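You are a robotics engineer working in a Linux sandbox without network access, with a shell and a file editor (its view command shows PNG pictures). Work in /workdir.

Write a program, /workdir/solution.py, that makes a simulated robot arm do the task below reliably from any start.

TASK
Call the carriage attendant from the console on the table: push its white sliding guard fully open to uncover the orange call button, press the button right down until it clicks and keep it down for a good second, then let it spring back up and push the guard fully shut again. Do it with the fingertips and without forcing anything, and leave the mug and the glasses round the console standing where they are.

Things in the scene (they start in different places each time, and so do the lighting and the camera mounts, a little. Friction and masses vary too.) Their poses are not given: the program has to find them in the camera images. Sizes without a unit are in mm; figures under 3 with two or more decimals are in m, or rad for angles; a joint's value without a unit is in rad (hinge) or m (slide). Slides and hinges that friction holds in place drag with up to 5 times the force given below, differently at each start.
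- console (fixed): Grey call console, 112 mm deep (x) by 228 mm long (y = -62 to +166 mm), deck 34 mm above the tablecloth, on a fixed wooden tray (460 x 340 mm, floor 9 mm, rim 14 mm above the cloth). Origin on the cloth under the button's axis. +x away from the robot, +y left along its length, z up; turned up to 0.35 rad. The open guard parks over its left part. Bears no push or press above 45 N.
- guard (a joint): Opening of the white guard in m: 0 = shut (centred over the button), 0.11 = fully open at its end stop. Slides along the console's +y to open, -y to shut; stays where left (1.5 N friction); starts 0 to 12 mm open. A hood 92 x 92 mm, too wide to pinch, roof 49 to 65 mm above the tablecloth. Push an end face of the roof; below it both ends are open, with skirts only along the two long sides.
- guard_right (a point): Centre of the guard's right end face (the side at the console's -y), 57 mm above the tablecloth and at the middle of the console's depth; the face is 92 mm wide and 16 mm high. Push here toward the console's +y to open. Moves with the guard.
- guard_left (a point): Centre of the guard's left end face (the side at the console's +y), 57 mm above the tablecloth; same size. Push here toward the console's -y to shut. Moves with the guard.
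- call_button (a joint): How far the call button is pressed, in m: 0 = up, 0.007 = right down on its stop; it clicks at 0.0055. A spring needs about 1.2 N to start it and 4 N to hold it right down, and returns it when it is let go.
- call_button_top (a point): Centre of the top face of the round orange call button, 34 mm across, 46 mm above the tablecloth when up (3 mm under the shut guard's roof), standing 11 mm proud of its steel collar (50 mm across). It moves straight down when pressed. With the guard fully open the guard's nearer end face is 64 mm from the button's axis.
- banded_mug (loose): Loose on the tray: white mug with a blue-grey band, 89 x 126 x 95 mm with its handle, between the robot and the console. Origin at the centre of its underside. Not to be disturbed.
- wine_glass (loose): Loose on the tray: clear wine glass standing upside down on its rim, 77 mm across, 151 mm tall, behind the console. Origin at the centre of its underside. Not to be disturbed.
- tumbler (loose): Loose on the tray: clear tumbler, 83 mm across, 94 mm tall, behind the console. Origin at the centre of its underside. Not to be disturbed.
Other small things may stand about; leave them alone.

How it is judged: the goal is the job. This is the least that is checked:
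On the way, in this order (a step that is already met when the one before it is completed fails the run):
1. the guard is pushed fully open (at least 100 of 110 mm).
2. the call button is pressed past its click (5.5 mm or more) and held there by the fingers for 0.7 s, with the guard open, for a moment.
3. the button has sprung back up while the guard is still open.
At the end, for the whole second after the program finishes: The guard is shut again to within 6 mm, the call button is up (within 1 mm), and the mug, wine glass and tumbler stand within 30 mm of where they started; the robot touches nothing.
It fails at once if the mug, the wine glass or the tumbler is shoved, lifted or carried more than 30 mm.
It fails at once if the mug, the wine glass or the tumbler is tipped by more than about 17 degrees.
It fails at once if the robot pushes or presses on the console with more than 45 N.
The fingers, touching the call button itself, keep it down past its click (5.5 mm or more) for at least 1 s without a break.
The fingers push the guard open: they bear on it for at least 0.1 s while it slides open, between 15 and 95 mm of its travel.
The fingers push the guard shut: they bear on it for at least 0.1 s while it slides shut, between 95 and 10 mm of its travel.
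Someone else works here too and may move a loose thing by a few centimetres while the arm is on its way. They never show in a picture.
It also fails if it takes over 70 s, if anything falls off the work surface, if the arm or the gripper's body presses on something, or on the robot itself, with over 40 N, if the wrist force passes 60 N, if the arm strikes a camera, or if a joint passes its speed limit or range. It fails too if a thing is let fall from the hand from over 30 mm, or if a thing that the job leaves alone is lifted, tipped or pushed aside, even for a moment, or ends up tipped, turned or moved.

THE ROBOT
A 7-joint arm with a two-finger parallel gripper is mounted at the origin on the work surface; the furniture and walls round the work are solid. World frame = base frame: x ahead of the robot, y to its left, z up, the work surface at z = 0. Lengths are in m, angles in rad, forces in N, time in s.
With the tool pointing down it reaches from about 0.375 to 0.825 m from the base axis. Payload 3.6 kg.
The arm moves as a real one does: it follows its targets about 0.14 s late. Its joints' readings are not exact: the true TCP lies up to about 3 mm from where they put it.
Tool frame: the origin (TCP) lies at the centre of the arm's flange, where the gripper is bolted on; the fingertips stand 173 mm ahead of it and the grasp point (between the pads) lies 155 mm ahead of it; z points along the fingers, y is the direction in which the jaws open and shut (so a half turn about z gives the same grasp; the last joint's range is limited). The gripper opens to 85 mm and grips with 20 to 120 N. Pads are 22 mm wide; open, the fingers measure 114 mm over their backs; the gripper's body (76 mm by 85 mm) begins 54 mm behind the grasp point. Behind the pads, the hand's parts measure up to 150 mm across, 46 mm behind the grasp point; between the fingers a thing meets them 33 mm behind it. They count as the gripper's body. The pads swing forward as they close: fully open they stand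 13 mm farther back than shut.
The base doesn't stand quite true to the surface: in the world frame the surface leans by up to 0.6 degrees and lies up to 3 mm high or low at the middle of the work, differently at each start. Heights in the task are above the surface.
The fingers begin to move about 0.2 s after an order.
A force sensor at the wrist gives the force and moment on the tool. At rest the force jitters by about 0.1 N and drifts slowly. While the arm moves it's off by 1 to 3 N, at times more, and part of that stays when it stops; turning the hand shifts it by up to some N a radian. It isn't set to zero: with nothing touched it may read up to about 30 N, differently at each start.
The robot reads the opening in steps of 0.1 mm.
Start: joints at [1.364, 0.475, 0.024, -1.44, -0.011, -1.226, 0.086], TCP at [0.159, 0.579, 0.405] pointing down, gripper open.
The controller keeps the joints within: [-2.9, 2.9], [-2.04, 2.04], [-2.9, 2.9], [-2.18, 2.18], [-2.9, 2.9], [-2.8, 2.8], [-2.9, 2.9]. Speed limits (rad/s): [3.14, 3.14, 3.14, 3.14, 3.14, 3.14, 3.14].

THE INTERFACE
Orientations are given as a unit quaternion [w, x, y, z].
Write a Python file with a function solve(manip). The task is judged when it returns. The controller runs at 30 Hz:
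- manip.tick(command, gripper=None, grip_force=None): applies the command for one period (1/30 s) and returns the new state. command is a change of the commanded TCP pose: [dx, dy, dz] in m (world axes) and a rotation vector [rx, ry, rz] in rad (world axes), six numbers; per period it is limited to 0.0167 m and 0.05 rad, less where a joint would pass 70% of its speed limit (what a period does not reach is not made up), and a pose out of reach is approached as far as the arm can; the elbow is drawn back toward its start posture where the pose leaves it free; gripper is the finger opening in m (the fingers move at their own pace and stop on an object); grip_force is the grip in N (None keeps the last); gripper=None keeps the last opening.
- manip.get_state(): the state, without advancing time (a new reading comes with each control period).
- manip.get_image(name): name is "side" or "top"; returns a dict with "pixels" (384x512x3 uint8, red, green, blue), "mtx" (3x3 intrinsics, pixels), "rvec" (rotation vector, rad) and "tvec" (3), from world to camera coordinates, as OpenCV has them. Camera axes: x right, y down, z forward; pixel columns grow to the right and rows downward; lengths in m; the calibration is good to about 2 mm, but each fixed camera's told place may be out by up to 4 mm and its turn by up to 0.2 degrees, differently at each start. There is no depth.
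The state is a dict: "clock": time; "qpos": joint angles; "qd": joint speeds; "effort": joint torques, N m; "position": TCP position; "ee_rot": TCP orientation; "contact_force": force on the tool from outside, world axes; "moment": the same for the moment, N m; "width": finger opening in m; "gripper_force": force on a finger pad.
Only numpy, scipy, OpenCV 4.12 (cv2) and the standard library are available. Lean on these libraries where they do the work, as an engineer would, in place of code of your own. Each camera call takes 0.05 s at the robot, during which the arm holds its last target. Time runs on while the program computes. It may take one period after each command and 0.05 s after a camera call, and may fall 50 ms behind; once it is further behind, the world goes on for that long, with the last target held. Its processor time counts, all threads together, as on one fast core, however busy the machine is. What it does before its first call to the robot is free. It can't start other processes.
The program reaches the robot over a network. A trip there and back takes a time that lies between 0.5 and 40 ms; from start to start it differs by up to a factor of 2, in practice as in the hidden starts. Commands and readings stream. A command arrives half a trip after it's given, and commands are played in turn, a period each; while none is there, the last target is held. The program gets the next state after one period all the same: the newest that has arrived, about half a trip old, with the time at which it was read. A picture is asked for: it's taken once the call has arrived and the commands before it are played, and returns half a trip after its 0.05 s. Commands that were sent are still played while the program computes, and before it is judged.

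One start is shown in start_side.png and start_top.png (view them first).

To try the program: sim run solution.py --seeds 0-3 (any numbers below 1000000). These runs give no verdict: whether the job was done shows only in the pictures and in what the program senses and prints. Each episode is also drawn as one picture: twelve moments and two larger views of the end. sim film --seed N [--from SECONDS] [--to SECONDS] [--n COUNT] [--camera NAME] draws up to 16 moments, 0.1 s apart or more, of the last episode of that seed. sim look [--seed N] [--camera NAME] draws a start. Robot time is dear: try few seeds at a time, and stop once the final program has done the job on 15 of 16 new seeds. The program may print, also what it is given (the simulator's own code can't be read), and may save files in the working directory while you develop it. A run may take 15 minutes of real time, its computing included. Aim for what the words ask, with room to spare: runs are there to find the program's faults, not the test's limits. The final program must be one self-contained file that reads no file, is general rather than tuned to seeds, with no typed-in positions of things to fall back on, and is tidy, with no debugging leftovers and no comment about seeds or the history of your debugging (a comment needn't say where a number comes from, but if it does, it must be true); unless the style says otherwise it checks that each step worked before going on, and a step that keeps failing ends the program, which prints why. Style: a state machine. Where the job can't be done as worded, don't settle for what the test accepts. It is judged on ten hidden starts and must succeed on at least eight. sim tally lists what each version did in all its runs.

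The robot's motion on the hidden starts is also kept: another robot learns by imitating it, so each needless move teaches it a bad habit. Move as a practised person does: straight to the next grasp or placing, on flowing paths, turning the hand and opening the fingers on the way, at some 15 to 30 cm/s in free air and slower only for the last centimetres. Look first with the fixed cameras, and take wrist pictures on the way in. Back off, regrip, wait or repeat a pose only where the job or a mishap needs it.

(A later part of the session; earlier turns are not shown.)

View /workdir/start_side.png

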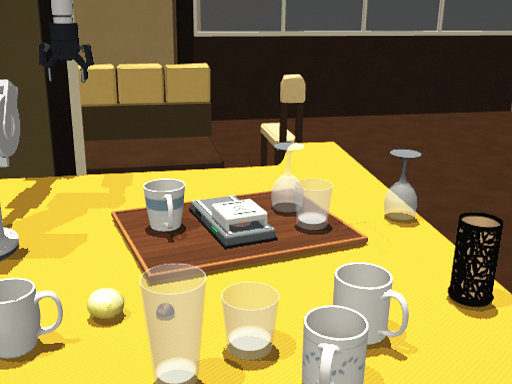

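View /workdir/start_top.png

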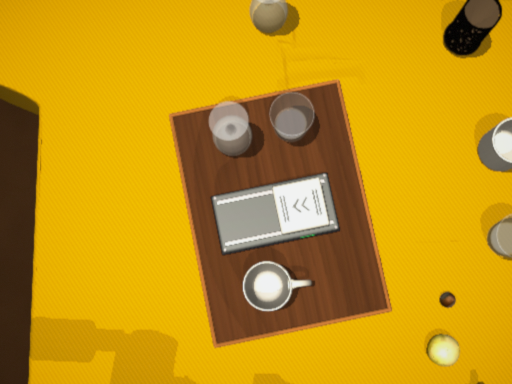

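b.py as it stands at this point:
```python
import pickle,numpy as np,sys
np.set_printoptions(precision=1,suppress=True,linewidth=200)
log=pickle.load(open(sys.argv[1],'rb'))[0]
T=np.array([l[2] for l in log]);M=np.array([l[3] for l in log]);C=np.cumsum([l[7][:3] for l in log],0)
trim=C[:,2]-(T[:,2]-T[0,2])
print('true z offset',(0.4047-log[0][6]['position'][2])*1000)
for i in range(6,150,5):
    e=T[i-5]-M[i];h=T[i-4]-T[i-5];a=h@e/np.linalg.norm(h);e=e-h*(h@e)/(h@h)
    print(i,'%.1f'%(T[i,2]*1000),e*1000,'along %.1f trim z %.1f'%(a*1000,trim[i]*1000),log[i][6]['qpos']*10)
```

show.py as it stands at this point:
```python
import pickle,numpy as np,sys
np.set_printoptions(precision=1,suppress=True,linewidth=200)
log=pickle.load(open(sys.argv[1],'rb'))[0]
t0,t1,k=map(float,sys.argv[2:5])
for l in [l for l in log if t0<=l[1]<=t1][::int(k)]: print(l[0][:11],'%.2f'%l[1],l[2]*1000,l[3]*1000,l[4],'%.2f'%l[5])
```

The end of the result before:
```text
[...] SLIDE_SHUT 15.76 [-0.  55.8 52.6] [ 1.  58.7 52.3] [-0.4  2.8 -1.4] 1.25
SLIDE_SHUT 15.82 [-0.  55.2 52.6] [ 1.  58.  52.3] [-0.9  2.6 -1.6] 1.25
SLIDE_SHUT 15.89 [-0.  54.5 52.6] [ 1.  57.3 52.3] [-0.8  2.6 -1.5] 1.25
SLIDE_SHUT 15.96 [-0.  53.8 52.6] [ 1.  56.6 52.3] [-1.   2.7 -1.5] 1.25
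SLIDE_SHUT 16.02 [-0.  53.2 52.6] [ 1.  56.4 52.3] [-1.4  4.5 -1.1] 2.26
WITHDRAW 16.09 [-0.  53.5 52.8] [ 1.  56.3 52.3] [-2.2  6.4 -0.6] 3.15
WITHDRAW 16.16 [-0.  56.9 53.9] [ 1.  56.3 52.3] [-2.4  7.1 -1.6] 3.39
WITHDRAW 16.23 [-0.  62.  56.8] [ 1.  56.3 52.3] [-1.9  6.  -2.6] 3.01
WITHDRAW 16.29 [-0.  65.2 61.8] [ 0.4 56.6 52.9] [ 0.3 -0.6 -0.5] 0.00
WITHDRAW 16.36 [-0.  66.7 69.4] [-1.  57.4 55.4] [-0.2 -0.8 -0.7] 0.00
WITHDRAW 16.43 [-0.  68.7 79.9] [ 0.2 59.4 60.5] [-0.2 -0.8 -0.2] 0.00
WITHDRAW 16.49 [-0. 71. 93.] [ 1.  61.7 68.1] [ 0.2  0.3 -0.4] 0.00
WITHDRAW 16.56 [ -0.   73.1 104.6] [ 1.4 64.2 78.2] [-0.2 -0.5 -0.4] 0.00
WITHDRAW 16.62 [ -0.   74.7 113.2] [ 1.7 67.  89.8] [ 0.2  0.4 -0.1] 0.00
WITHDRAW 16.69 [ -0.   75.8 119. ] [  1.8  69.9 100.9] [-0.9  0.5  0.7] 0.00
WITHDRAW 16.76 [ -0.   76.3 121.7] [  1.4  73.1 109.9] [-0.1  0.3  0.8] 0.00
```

```bash
cd /workdir; ls data; for f in data/run_5298* data/run_5098* data/run_5469*; do python3 b.py $f | cut -c1-70 | head -28; done; python3 show.py data/run_5098* 3.8 6.2 2;  python3 show.py data/run_5298* 3.1 5.6 2
```

```text
exp_546.pkl
run_5098_-738.pkl
run_5298_275.pkl
run_5469_-792.pkl
s0.pkl
s1.pkl
s2.pkl
s3.pkl
s4.pkl
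s5.pkl
s6.pkl
s7.pkl
true z offset 0.37558982046903555
6 228.7 [-1.5 -0.2 -1.7] along 0.7 trim z -0.3 [ 13.6   4.7   0.2 -14.
11 223.7 [-2.4 -0.6 -1.2] along -3.9 trim z -0.6 [ 13.5   4.5   0.1 -1
16 217.3 [-2.7 -0.7 -1.2] along -4.2 trim z -0.7 [ 13.1   4.2  -0.1 -1
21 211.0 [-2.8 -0.7 -1.3] along -3.3 trim z -0.9 [ 12.7   3.9  -0.4 -1
26 204.6 [-2.5 -0.6 -1.2] along -3.3 trim z -1.1 [ 12.3   3.6  -0.8 -1
31 198.3 [-2.2 -0.5 -1.1] along -3.4 trim z -1.3 [ 11.8   3.4  -1.1 -1
36 191.9 [-1.8 -0.5 -0.9] along -3.4 trim z -1.5 [ 11.2   3.3  -1.5 -1
41 185.6 [-1.5 -0.4 -0.7] along -3.4 trim z -1.6 [ 10.6   3.2  -1.9 -1
46 179.2 [-1.5 -0.2 -2.1] along -3.2 trim z -1.7 [  9.9   3.2  -2.2 -1
51 172.9 [-1.1  0.1 -2.9] along -3.0 trim z -2.1 [  9.2   3.3  -2.5 -1
56 166.5 [ 0.8  0.5 -1.7] along -3.0 trim z -2.5 [  8.4   3.5  -2.7 -1
61 159.8 [ 2.6  0.9 -0.5] along -2.7 trim z -2.7 [  7.5   3.8  -2.9 -1
66 150.8 [ 2.3  0.7 -0.3] along -2.5 trim z -2.7 [  6.6   4.1  -3.  -1
71 139.2 [ 1.9  0.5 -0.6] along -2.8 trim z -2.7 [  5.6   4.4  -3.  -1
76 125.3 [ 1.9  0.6 -1.2] along -3.4 trim z -2.7 [  4.6   4.8  -2.9 -1
81 109.1 [ 1.6  0.6 -1.4] along -3.2 trim z -2.7 [  3.6   5.1  -2.7 -1
86 95.8 [ 1.3  0.7 -1.8] along -2.5 trim z -2.7 [  2.7   5.5  -2.5 -17
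91 78.0 [ 2.4  2.  -3.2] along -5.2 trim z -2.7 [  1.8   5.8  -2.3 -17
96 57.6 [-0.2  5.3 -1. ] along -1.3 trim z -2.7 [  1.4   6.1  -2.1 -17
101 53.5 [-2.   2.4  1.5] along 2.8 trim z -2.7 [  1.4   6.4  -2.  -17
106 53.5 [-1.4 -0.   1.3] along 4.7 trim z -2.7 [  1.4   6.4  -1.9 -17
111 53.5 [-1.  -0.   3.3] along 6.4 trim z -2.7 [  1.5   6.4  -1.8 -17
116 53.5 [-1.   0.   3.2] along 4.7 trim z -2.7 [  1.7   6.3  -1.7 -17
121 53.5 [-1.3 -0.   3.2] along 5.8 trim z -2.7 [  2.    6.2  -1.7 -17
126 53.5 [-1.6 -0.   3.1] along 5.9 trim z -2.7 [  2.5   6.1  -1.7 -17
131 53.5 [-1.9  0.   3.1] along 6.6 trim z -2.7 [  2.9   6.   -1.6 -18
136 53.5 [-2.  0.  3.] along 6.1 trim z -2.7 [  3.1   6.   -1.6 -18.1 
true z offset 3.7063500351114387
6 225.8 [ 0.5  0.6 -0.1] along 1.2 trim z -0.2 [ 13.6   4.8   0.2 -14.
11 221.7 [ 0.3  0.6 -1.8] along -1.2 trim z -0.3 [ 13.5   4.5   0.1 -1
16 216.4 [-0.6 -0.2 -2.5] along -2.0 trim z -0.6 [ 13.2   4.2  -0.1 -1
21 211.2 [-0.9 -0.6 -2.6] along -1.2 trim z -1.0 [ 12.8   3.8  -0.5 -1
26 205.9 [-0.9 -0.7 -2.4] along -1.2 trim z -1.4 [ 12.4   3.5  -0.9 -1
31 200.6 [-0.8 -0.6 -2.1] along -1.2 trim z -1.7 [ 12.    3.3  -1.3 -1
36 195.4 [-0.8 -0.6 -1.9] along -1.5 trim z -2.0 [ 11.5   3.1  -1.8 -1
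41 190.1 [-0.8 -0.6 -1.7] along -1.8 trim z -2.3 [ 11.    3.   -2.2 -1
46 184.8 [-0.7 -0.5 -1.9] along -1.6 trim z -2.5 [ 10.4   3.   -2.7 -1
51 179.6 [-0.9 -0.5 -3.4] along -1.3 trim z -3.0 [  9.7   3.   -3.1 -1
56 174.3 [-0.3  0.1 -2.7] along -1.3 trim z -3.5 [  8.9   3.2  -3.4 -1
61 169.0 [ 1.9  2.4 -0.9] along -0.9 trim z -3.7 [  8.    3.5  -3.6 -1
66 163.8 [ 1.7  2.1 -0.7] along -0.5 trim z -3.8 [  7.1   3.8  -3.8 -1
71 158.0 [ 1.   1.3 -0.6] along -0.3 trim z -3.9 [  6.1   4.1  -3.9 -1
76 149.0 [ 1.   1.1 -0.7] along -1.8 trim z -4.0 [  5.1   4.5  -3.9 -1
81 136.4 [ 2.1  1.4 -0.7] along -1.9 trim z -4.0 [  4.1   4.8  -3.8 -1
86 120.8 [ 1.5  0.9 -1.3] along -1.9 trim z -4.0 [  3.1   5.1  -3.6 -1
91 104.0 [-0.5  0.8 -2.2] along -1.2 trim z -4.0 [  2.1   5.2  -3.4 -1
96 90.3 [-1.2  1.2 -3. ] along -0.8 trim z -4.0 [  1.2   5.3  -3.2 -17
101 68.1 [-1.2  2.4 -1.9] along -0.8 trim z -4.0 [  0.5   5.5  -3.1 -1
106 54.5 [-0.7  0.8 -0. ] along 1.1 trim z -4.0 [  0.2   5.8  -2.8 -18
111 53.5 [-0.2 -0.6 -1.8] along -1.1 trim z -4.0 [  0.2   5.9  -2.6 -1
116 53.5 [-0.3  0.  -0.1] along -1.2 trim z -4.0 [  0.2   6.   -2.5 -1
121 53.5 [-0.3 -0.   0.1] along 2.5 trim z -4.0 [  0.3   6.   -2.5 -18
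126 54.2 [-0.3  0.   0.4] along 3.5 trim z -4.0 [  0.6   6.   -2.4 -18
131 55.5 [-0.4 -0.   0.7] along 4.1 trim z -4.0 [  1.    6.   -2.3 -18
136 55.5 [-0.3 -0.   1.7] along 2.0 trim z -4.0 [  1.4   6.   -2.1 -18
true z offset 3.8760810885830055
6 225.8 [ 0.6  0.8 -0.1] along 1.2 trim z -0.2 [ 13.6   4.7   0.2 -14.
11 221.8 [-0.5 -0.3 -2.1] along -3.6 trim z -0.3 [ 13.5   4.5   0.1 -1
16 216.8 [-1.1 -1.1 -2.8] along -5.2 trim z -0.7 [ 13.1   4.2  -0.1 -1
21 211.7 [-1.3 -1.3 -2.8] along -4.6 trim z -1.1 [ 12.7   3.9  -0.5 -1
26 206.7 [-1.2 -1.2 -2.5] along -4.6 trim z -1.5 [ 12.3   3.6  -0.9 -1
31 201.7 [-1.1 -1.1 -2.2] along -4.7 trim z -1.9 [ 11.8   3.4  -1.3 -1
36 196.6 [-1. -1. -2.] along -5.1 trim z -2.2 [ 11.3   3.2  -1.8 -17.7
41 191.6 [-0.8 -0.9 -1.7] along -5.1 trim z -2.5 [ 10.8   3.2  -2.2 -1
46 186.5 [-0.9 -0.8 -3.1] along -4.7 trim z -2.8 [ 10.1   3.2  -2.6 -1
51 181.5 [-1.  -0.7 -3.6] along -4.5 trim z -3.3 [  9.4   3.3  -3.  -1
56 176.5 [ 1.   1.7 -1.5] along -4.6 trim z -3.8 [  8.7   3.5  -3.3 -1
61 171.4 [ 1.6  2.5 -1. ] along -4.0 trim z -4.0 [  7.8   3.8  -3.5 -1
66 166.4 [ 1.2  1.8 -0.8] along -3.6 trim z -4.1 [  6.9   4.1  -3.7 -1
71 161.3 [ 0.6  1.  -0.7] along -3.5 trim z -4.2 [  6.    4.5  -3.7 -1
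76 154.8 [ 0.9  1.5 -1. ] along -4.5 trim z -4.3 [  5.    4.9  -3.7 -1
81 144.4 [ 0.9  1.  -0.8] along -5.1 trim z -4.4 [  4.    5.3  -3.6 -1
86 130.4 [ 1.7  1.2 -0.8] along -4.9 trim z -4.4 [  3.1   5.5  -3.4 -1
91 113.8 [-1.   0.5 -2.1] along -3.8 trim z -4.4 [  2.2   5.7  -3.3 -1
96 98.7 [-1.4  0.9 -2.1] along -3.0 trim z -4.4 [  1.3   5.8  -3.1 -16
101 82.7 [-2.4  1.7 -3.6] along -4.7 trim z -4.4 [  0.5   5.9  -2.9 -1
106 60.4 [-2.1  1.6 -0.6] along -1.8 trim z -4.4 [  0.1   6.1  -2.7 -1
111 53.5 [-1.1 -1.  -0.2] along 0.2 trim z -4.4 [ -0.1   6.3  -2.5 -17
116 53.5 [-1.2 -0.  -0.6] along -0.6 trim z -4.4 [ -0.    6.4  -2.3 -1
121 53.5 [-1.2 -0.   0.4] along -0.4 trim z -4.4 [  0.    6.4  -2.2 -1
126 53.5 [-1.   0.   1.1] along -2.1 trim z -4.4 [  0.2   6.4  -2.1 -1
131 53.5 [-0.  0.  1.] along -3.0 trim z -4.4 [  0.5   6.4  -2.  -17.3
136 53.5 [-0.   0.   0.6] along -3.1 trim z -4.4 [  0.9   6.4  -1.9 -1
REACH_RIGHT 3.80 [ -0.  -52.4  53.5] [  0.2 -59.   56. ] [0.  1.  0.3] 0.00
REACH_RIGHT 3.87 [ -0.  -49.7  53.5] [  0.3 -55.9  54.5] [0.1 0.1 0.3] 0.00
REACH_RIGHT 3.93 [ -0.  -47.1  53.5] [  0.4 -52.8  53.9] [0.4 0.5 0.2] 0.00
SLIDE_OPEN 4.00 [ -0.  -43.7  53.5] [  0.4 -51.1  53.6] [ 0.1 -2.3  1.3] 1.37
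SLIDE_OPEN 4.07 [ -0.  -37.1  53.5] [  0.4 -50.5  53.4] [ 0.4 -5.9  4.8] 3.48
SLIDE_OPEN 4.13 [ -0.  -27.7  53.5] [  0.3 -48.3  53.4] [-0.4 -5.9  6.7] 3.80
SLIDE_OPEN 4.20 [  0.  -17.7  53.5] [  0.3 -43.5  53.3] [-0.4 -6.3  9.7] 4.50
SLIDE_OPEN 4.27 [ 0.  -7.7 53.8] [  0.4 -35.6  53.2] [ 0.8 -5.4 15. ] 5.60
SLIDE_OPEN 4.33 [ 0.   2.3 54.5] [  0.2 -26.5  52.9] [ 4.1 -5.5 11.2] 4.99
SLIDE_OPEN 4.40 [ 0.  12.3 55.2] [  0.3 -16.7  52.9] [ 1.5 -5.9 10.7] 4.86
SLIDE_OPEN 4.47 [ 0.  21.9 55.5] [ 0.4 -6.7 53.2] [ 2.3 -5.   6.9] 4.01
SLIDE_OPEN 4.53 [ 0.  29.2 55.5] [ 0.4  3.6 53.5] [ 3.5 -6.1  1.8] 2.99
SLIDE_OPEN 4.60 [ 0.  34.6 55.5] [ 0.5 15.1 53.6] [ 5.8 -3.2 -0. ] 2.68
SLIDE_OPEN 4.67 [ 0.  38.2 55.5] [ 0.1 23.4 53.9] [ 4.7 -4.8 -0.1] 2.45
SLIDE_OPEN 4.73 [ 0.  41.1 55.5] [-0.1 29.4 54.1] [ 4.7 -4.9 -0.3] 2.36
SLIDE_OPEN 4.80 [ 0.  43.3 55.5] [-0.2 33.9 54.2] [ 4.1 -4.6 -1.3] 2.29
SLIDE_OPEN 4.87 [ 0.  45.  55.5] [-0.2 37.3 54.3] [ 4. -5. -1.] 2.30
SLIDE_OPEN 4.93 [ 0.  46.2 55.5] [-0.2 39.8 54.2] [ 3.7 -5.1 -0.2] 2.45
SLIDE_OPEN 5.00 [ 0.  47.1 55.5] [-0.2 41.6 54.2] [ 3.3 -5.   0.8] 2.76
SLIDE_OPEN 5.07 [ 0.  47.8 55.5] [-0.1 43.  54.1] [ 2.9 -5.2  3.5] 3.19
SLIDE_OPEN 5.13 [ 0.  48.5 55.5] [-0.1 44.  54. ] [ 2.6 -5.4  6.3] 3.71
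SLIDE_OPEN 5.20 [ 0.  49.1 55.5] [-0.1 45.  53.9] [ 2.2 -4.7  8.8] 4.19
SLIDE_OPEN 5.27 [ 0.  49.8 56.2] [-0.1 45.2 53.8] [ 1.7 -4.9 10.3] 4.28
SLIDE_OPEN 5.33 [ 0.  50.5 56.8] [-0.1 45.2 53.9] [ 1.5 -5.   9.8] 4.31
SLIDE_OPEN 5.40 [ 0.  51.1 57.2] [-0.1 45.7 54. ] [ 2.  -5.1  6. ] 3.61
SLIDE_OPEN 5.47 [ 0.  51.8 57.2] [-0.2 46.9 54.2] [ 3.2 -5.2  3. ] 3.01
SLIDE_OPEN 5.53 [ 0.  52.5 57.2] [-0.2 47.4 54.3] [ 3.1 -5.8  1.1] 2.87
SLIDE_OPEN 5.60 [ 0.  53.1 57.2] [-0.1 47.5 54.3] [ 3.3 -7.7  0.2] 3.80
REACH_BUTTO 5.67 [ 0.  52.7 57.2] [-0.1 47.6 54.3] [ 3.  -9.3 -0.3] 4.29
REACH_BUTTO 5.73 [ 0.  49.2 57.4] [-0.1 47.7 54.4] [  2.3 -10.1  -0.6] 4.68
REACH_BUTTO 5.80 [ 0.  42.7 57.8] [-0.1 47.6 54.5] [ 1.6 -7.7 -2.7] 3.15
REACH_BUTTO 5.87 [ 0.  33.2 58.4] [-0.1 47.5 54.4] [ 2.1 -7.1 -1.2] 2.83
REACH_BUTTO 5.93 [ 0.  21.2 59.1] [-1.  46.4 54.6] [ 0.1 -1.8 -0.2] 0.00
REACH_BUTTO 6.00 [ 0.  10.8 59.7] [-2.1 42.8 55.3] [-0.9  4.1 -0.5] 0.00
REACH_BUTTO 6.07 [ 0.   3.3 60.1] [-1.3 31.4 56.7] [-0.6 -0.6  0.8] 0.00
REACH_BUTTO 6.13 [-0.  -1.2 59.5] [-0.6 18.9 58. ] [ 0.2 -0.4 -0.2] 0.00
REACH_BUTTO 6.20 [ 0.  -3.2 56.6] [ 0.2  7.4 58.8] [ 0.6  0.6 -0.4] 0.00
REACH_RIGHT 3.10 [  0.  -70.1  82.5] [ -2.8 -58.1  98.9] [-1.1 -2.8 -0.4] 0.00
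REACH_RIGHT 3.17 [ -0.  -72.7  73. ] [ -1.7 -67.6  93.2] [0.2 0.1 0.2] 0.00
REACH_RIGHT 3.23 [ -0.  -73.   63.7] [ -1.4 -74.1  86.2] [ 0.3 -0.3 -0.7] 0.00
REACH_RIGHT 3.30 [  0.  -72.4  57.6] [  0.2 -77.3  77.8] [-0.4  0.1 -0.4] 0.00
REACH_RIGHT 3.37 [ -0.  -69.6  54.5] [  2.4 -78.5  69.1] [ 0.3 -0.2 -0.4] 0.00
REACH_RIGHT 3.43 [  0.  -65.4  53.5] [  2.1 -77.4  61.4] [ 0.3 -0.2 -0.1] 0.00
REACH_RIGHT 3.50 [ -0.  -62.7  53.5] [  1.8 -74.9  56.3] [ 0.1  0.6 -0.8] 0.00
REACH_RIGHT 3.57 [ -0.  -60.1  53.5] [  1.4 -72.   53.7] [-0.3  0.2 -0.8] 0.00
REACH_RIGHT 3.63 [ -0.  -57.4  53.5] [  1.4 -68.7  52.2] [ 0.6  0.  -0.3] 0.00
REACH_RIGHT 3.70 [ -0.  -54.7  53.5] [  1.1 -65.5  50.8] [-0.  -0.1 -0.1] 0.00
SLIDE_OPEN 3.77 [ -0.  -51.3  53.5] [  0.9 -64.6  50.2] [ 1.3 -2.9  2.2] 1.22
SLIDE_OPEN 3.83 [ -0.  -44.8  53.5] [  0.9 -62.5  50.2] [ 1.5 -5.   2.3] 2.47
SLIDE_OPEN 3.90 [ -0.  -35.3  53.5] [  1.  -58.6  50.3] [ 1.3 -4.9  1.6] 2.49
SLIDE_OPEN 3.97 [ -0.  -25.3  53.5] [  1.  -53.2  50.3] [ 2.  -5.4  0.2] 2.57
SLIDE_OPEN 4.03 [ -0.  -15.3  53.5] [  1.1 -45.3  50.3] [ 2.2 -4.8  0.9] 2.61
SLIDE_OPEN 4.10 [-0.  -5.3 53.5] [  1.2 -36.   50.3] [ 1.8 -5.   1.1] 2.63
SLIDE_OPEN 4.17 [-0.   4.7 53.5] [  1.4 -26.2  50.3] [ 1.9 -5.   1.2] 2.63
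SLIDE_OPEN 4.23 [-0.  14.7 53.5] [  1.5 -16.3  50.4] [ 2.5 -5.8  0.8] 2.63
SLIDE_OPEN 4.30 [-0.  23.2 53.5] [ 1.6 -6.2 50.4] [ 3.1 -5.2  1. ] 2.63
SLIDE_OPEN 4.37 [-0.  29.6 53.5] [ 1.7  3.7 50.4] [ 3.2 -5.5  2.5] 2.61
SLIDE_OPEN 4.43 [-0.  34.5 53.5] [ 1.8 12.7 50.4] [ 2.8 -4.9  1.5] 2.56
SLIDE_OPEN 4.50 [-0.  38.2 53.5] [ 1.9 20.1 50.4] [ 3.4 -4.3  1.7] 2.50
SLIDE_OPEN 4.57 [-0.  41.  53.5] [ 2.  25.9 50.5] [ 3.8 -4.6  1.1] 2.46
SLIDE_OPEN 4.63 [-0.  43.1 53.5] [ 2.  30.3 50.5] [ 4.4 -4.7  0.9] 2.43
SLIDE_OPEN 4.70 [-0.  44.6 53.5] [ 2.1 33.7 50.5] [ 3.6 -5.   0.5] 2.40
SLIDE_OPEN 4.77 [-0.  45.6 53.5] [ 2.1 36.2 50.5] [ 4.  -4.4  0.8] 2.38
SLIDE_OPEN 4.83 [-0.  46.4 53.5] [ 2.1 38.1 50.5] [ 3.9 -4.5  1. ] 2.37
SLIDE_OPEN 4.90 [-0.  47.1 53.5] [ 2.1 39.4 50.5] [ 3.8 -4.6  1.1] 2.35
SLIDE_OPEN 4.97 [-0.  47.8 53.5] [ 2.1 40.4 50.5] [ 3.7 -4.9  0.7] 2.35
SLIDE_OPEN 5.03 [-0.  48.4 53.5] [ 2.2 41.2 50.5] [ 3.9 -4.7  0.9] 2.34
SLIDE_OPEN 5.10 [-0.  49.1 53.5] [ 2.2 41.9 50.5] [ 4.2 -4.3  0.5] 2.34
SLIDE_OPEN 5.17 [-0.  49.8 53.5] [ 2.2 42.6 50.5] [ 4.  -4.5  0.8] 2.34
SLIDE_OPEN 5.23 [-0.  50.4 53.5] [ 2.2 43.2 50.5] [ 4.3 -4.2  0.9] 2.34
SLIDE_OPEN 5.30 [-0.  51.1 53.5] [ 2.2 43.8 50.5] [ 4.1 -5.8  0.7] 3.12
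SLIDE_OPEN 5.37 [-0.  51.8 53.5] [ 2.2 43.9 50.5] [ 4.5 -7.4 -0.2] 3.85
REACH_BUTTO 5.43 [-0.  49.6 53.8] [ 2.1 43.9 50.6] [ 5.3 -7.7 -1.5] 3.83
REACH_BUTTO 5.50 [-0.  44.4 54.4] [ 2.1 43.9 50.6] [ 5.4 -8.2 -2.9] 4.01
REACH_BUTTO 5.57 [-0.  36.1 55.4] [ 2.3 43.9 50.5] [ 3.1 -6.4  0.6] 3.37
```

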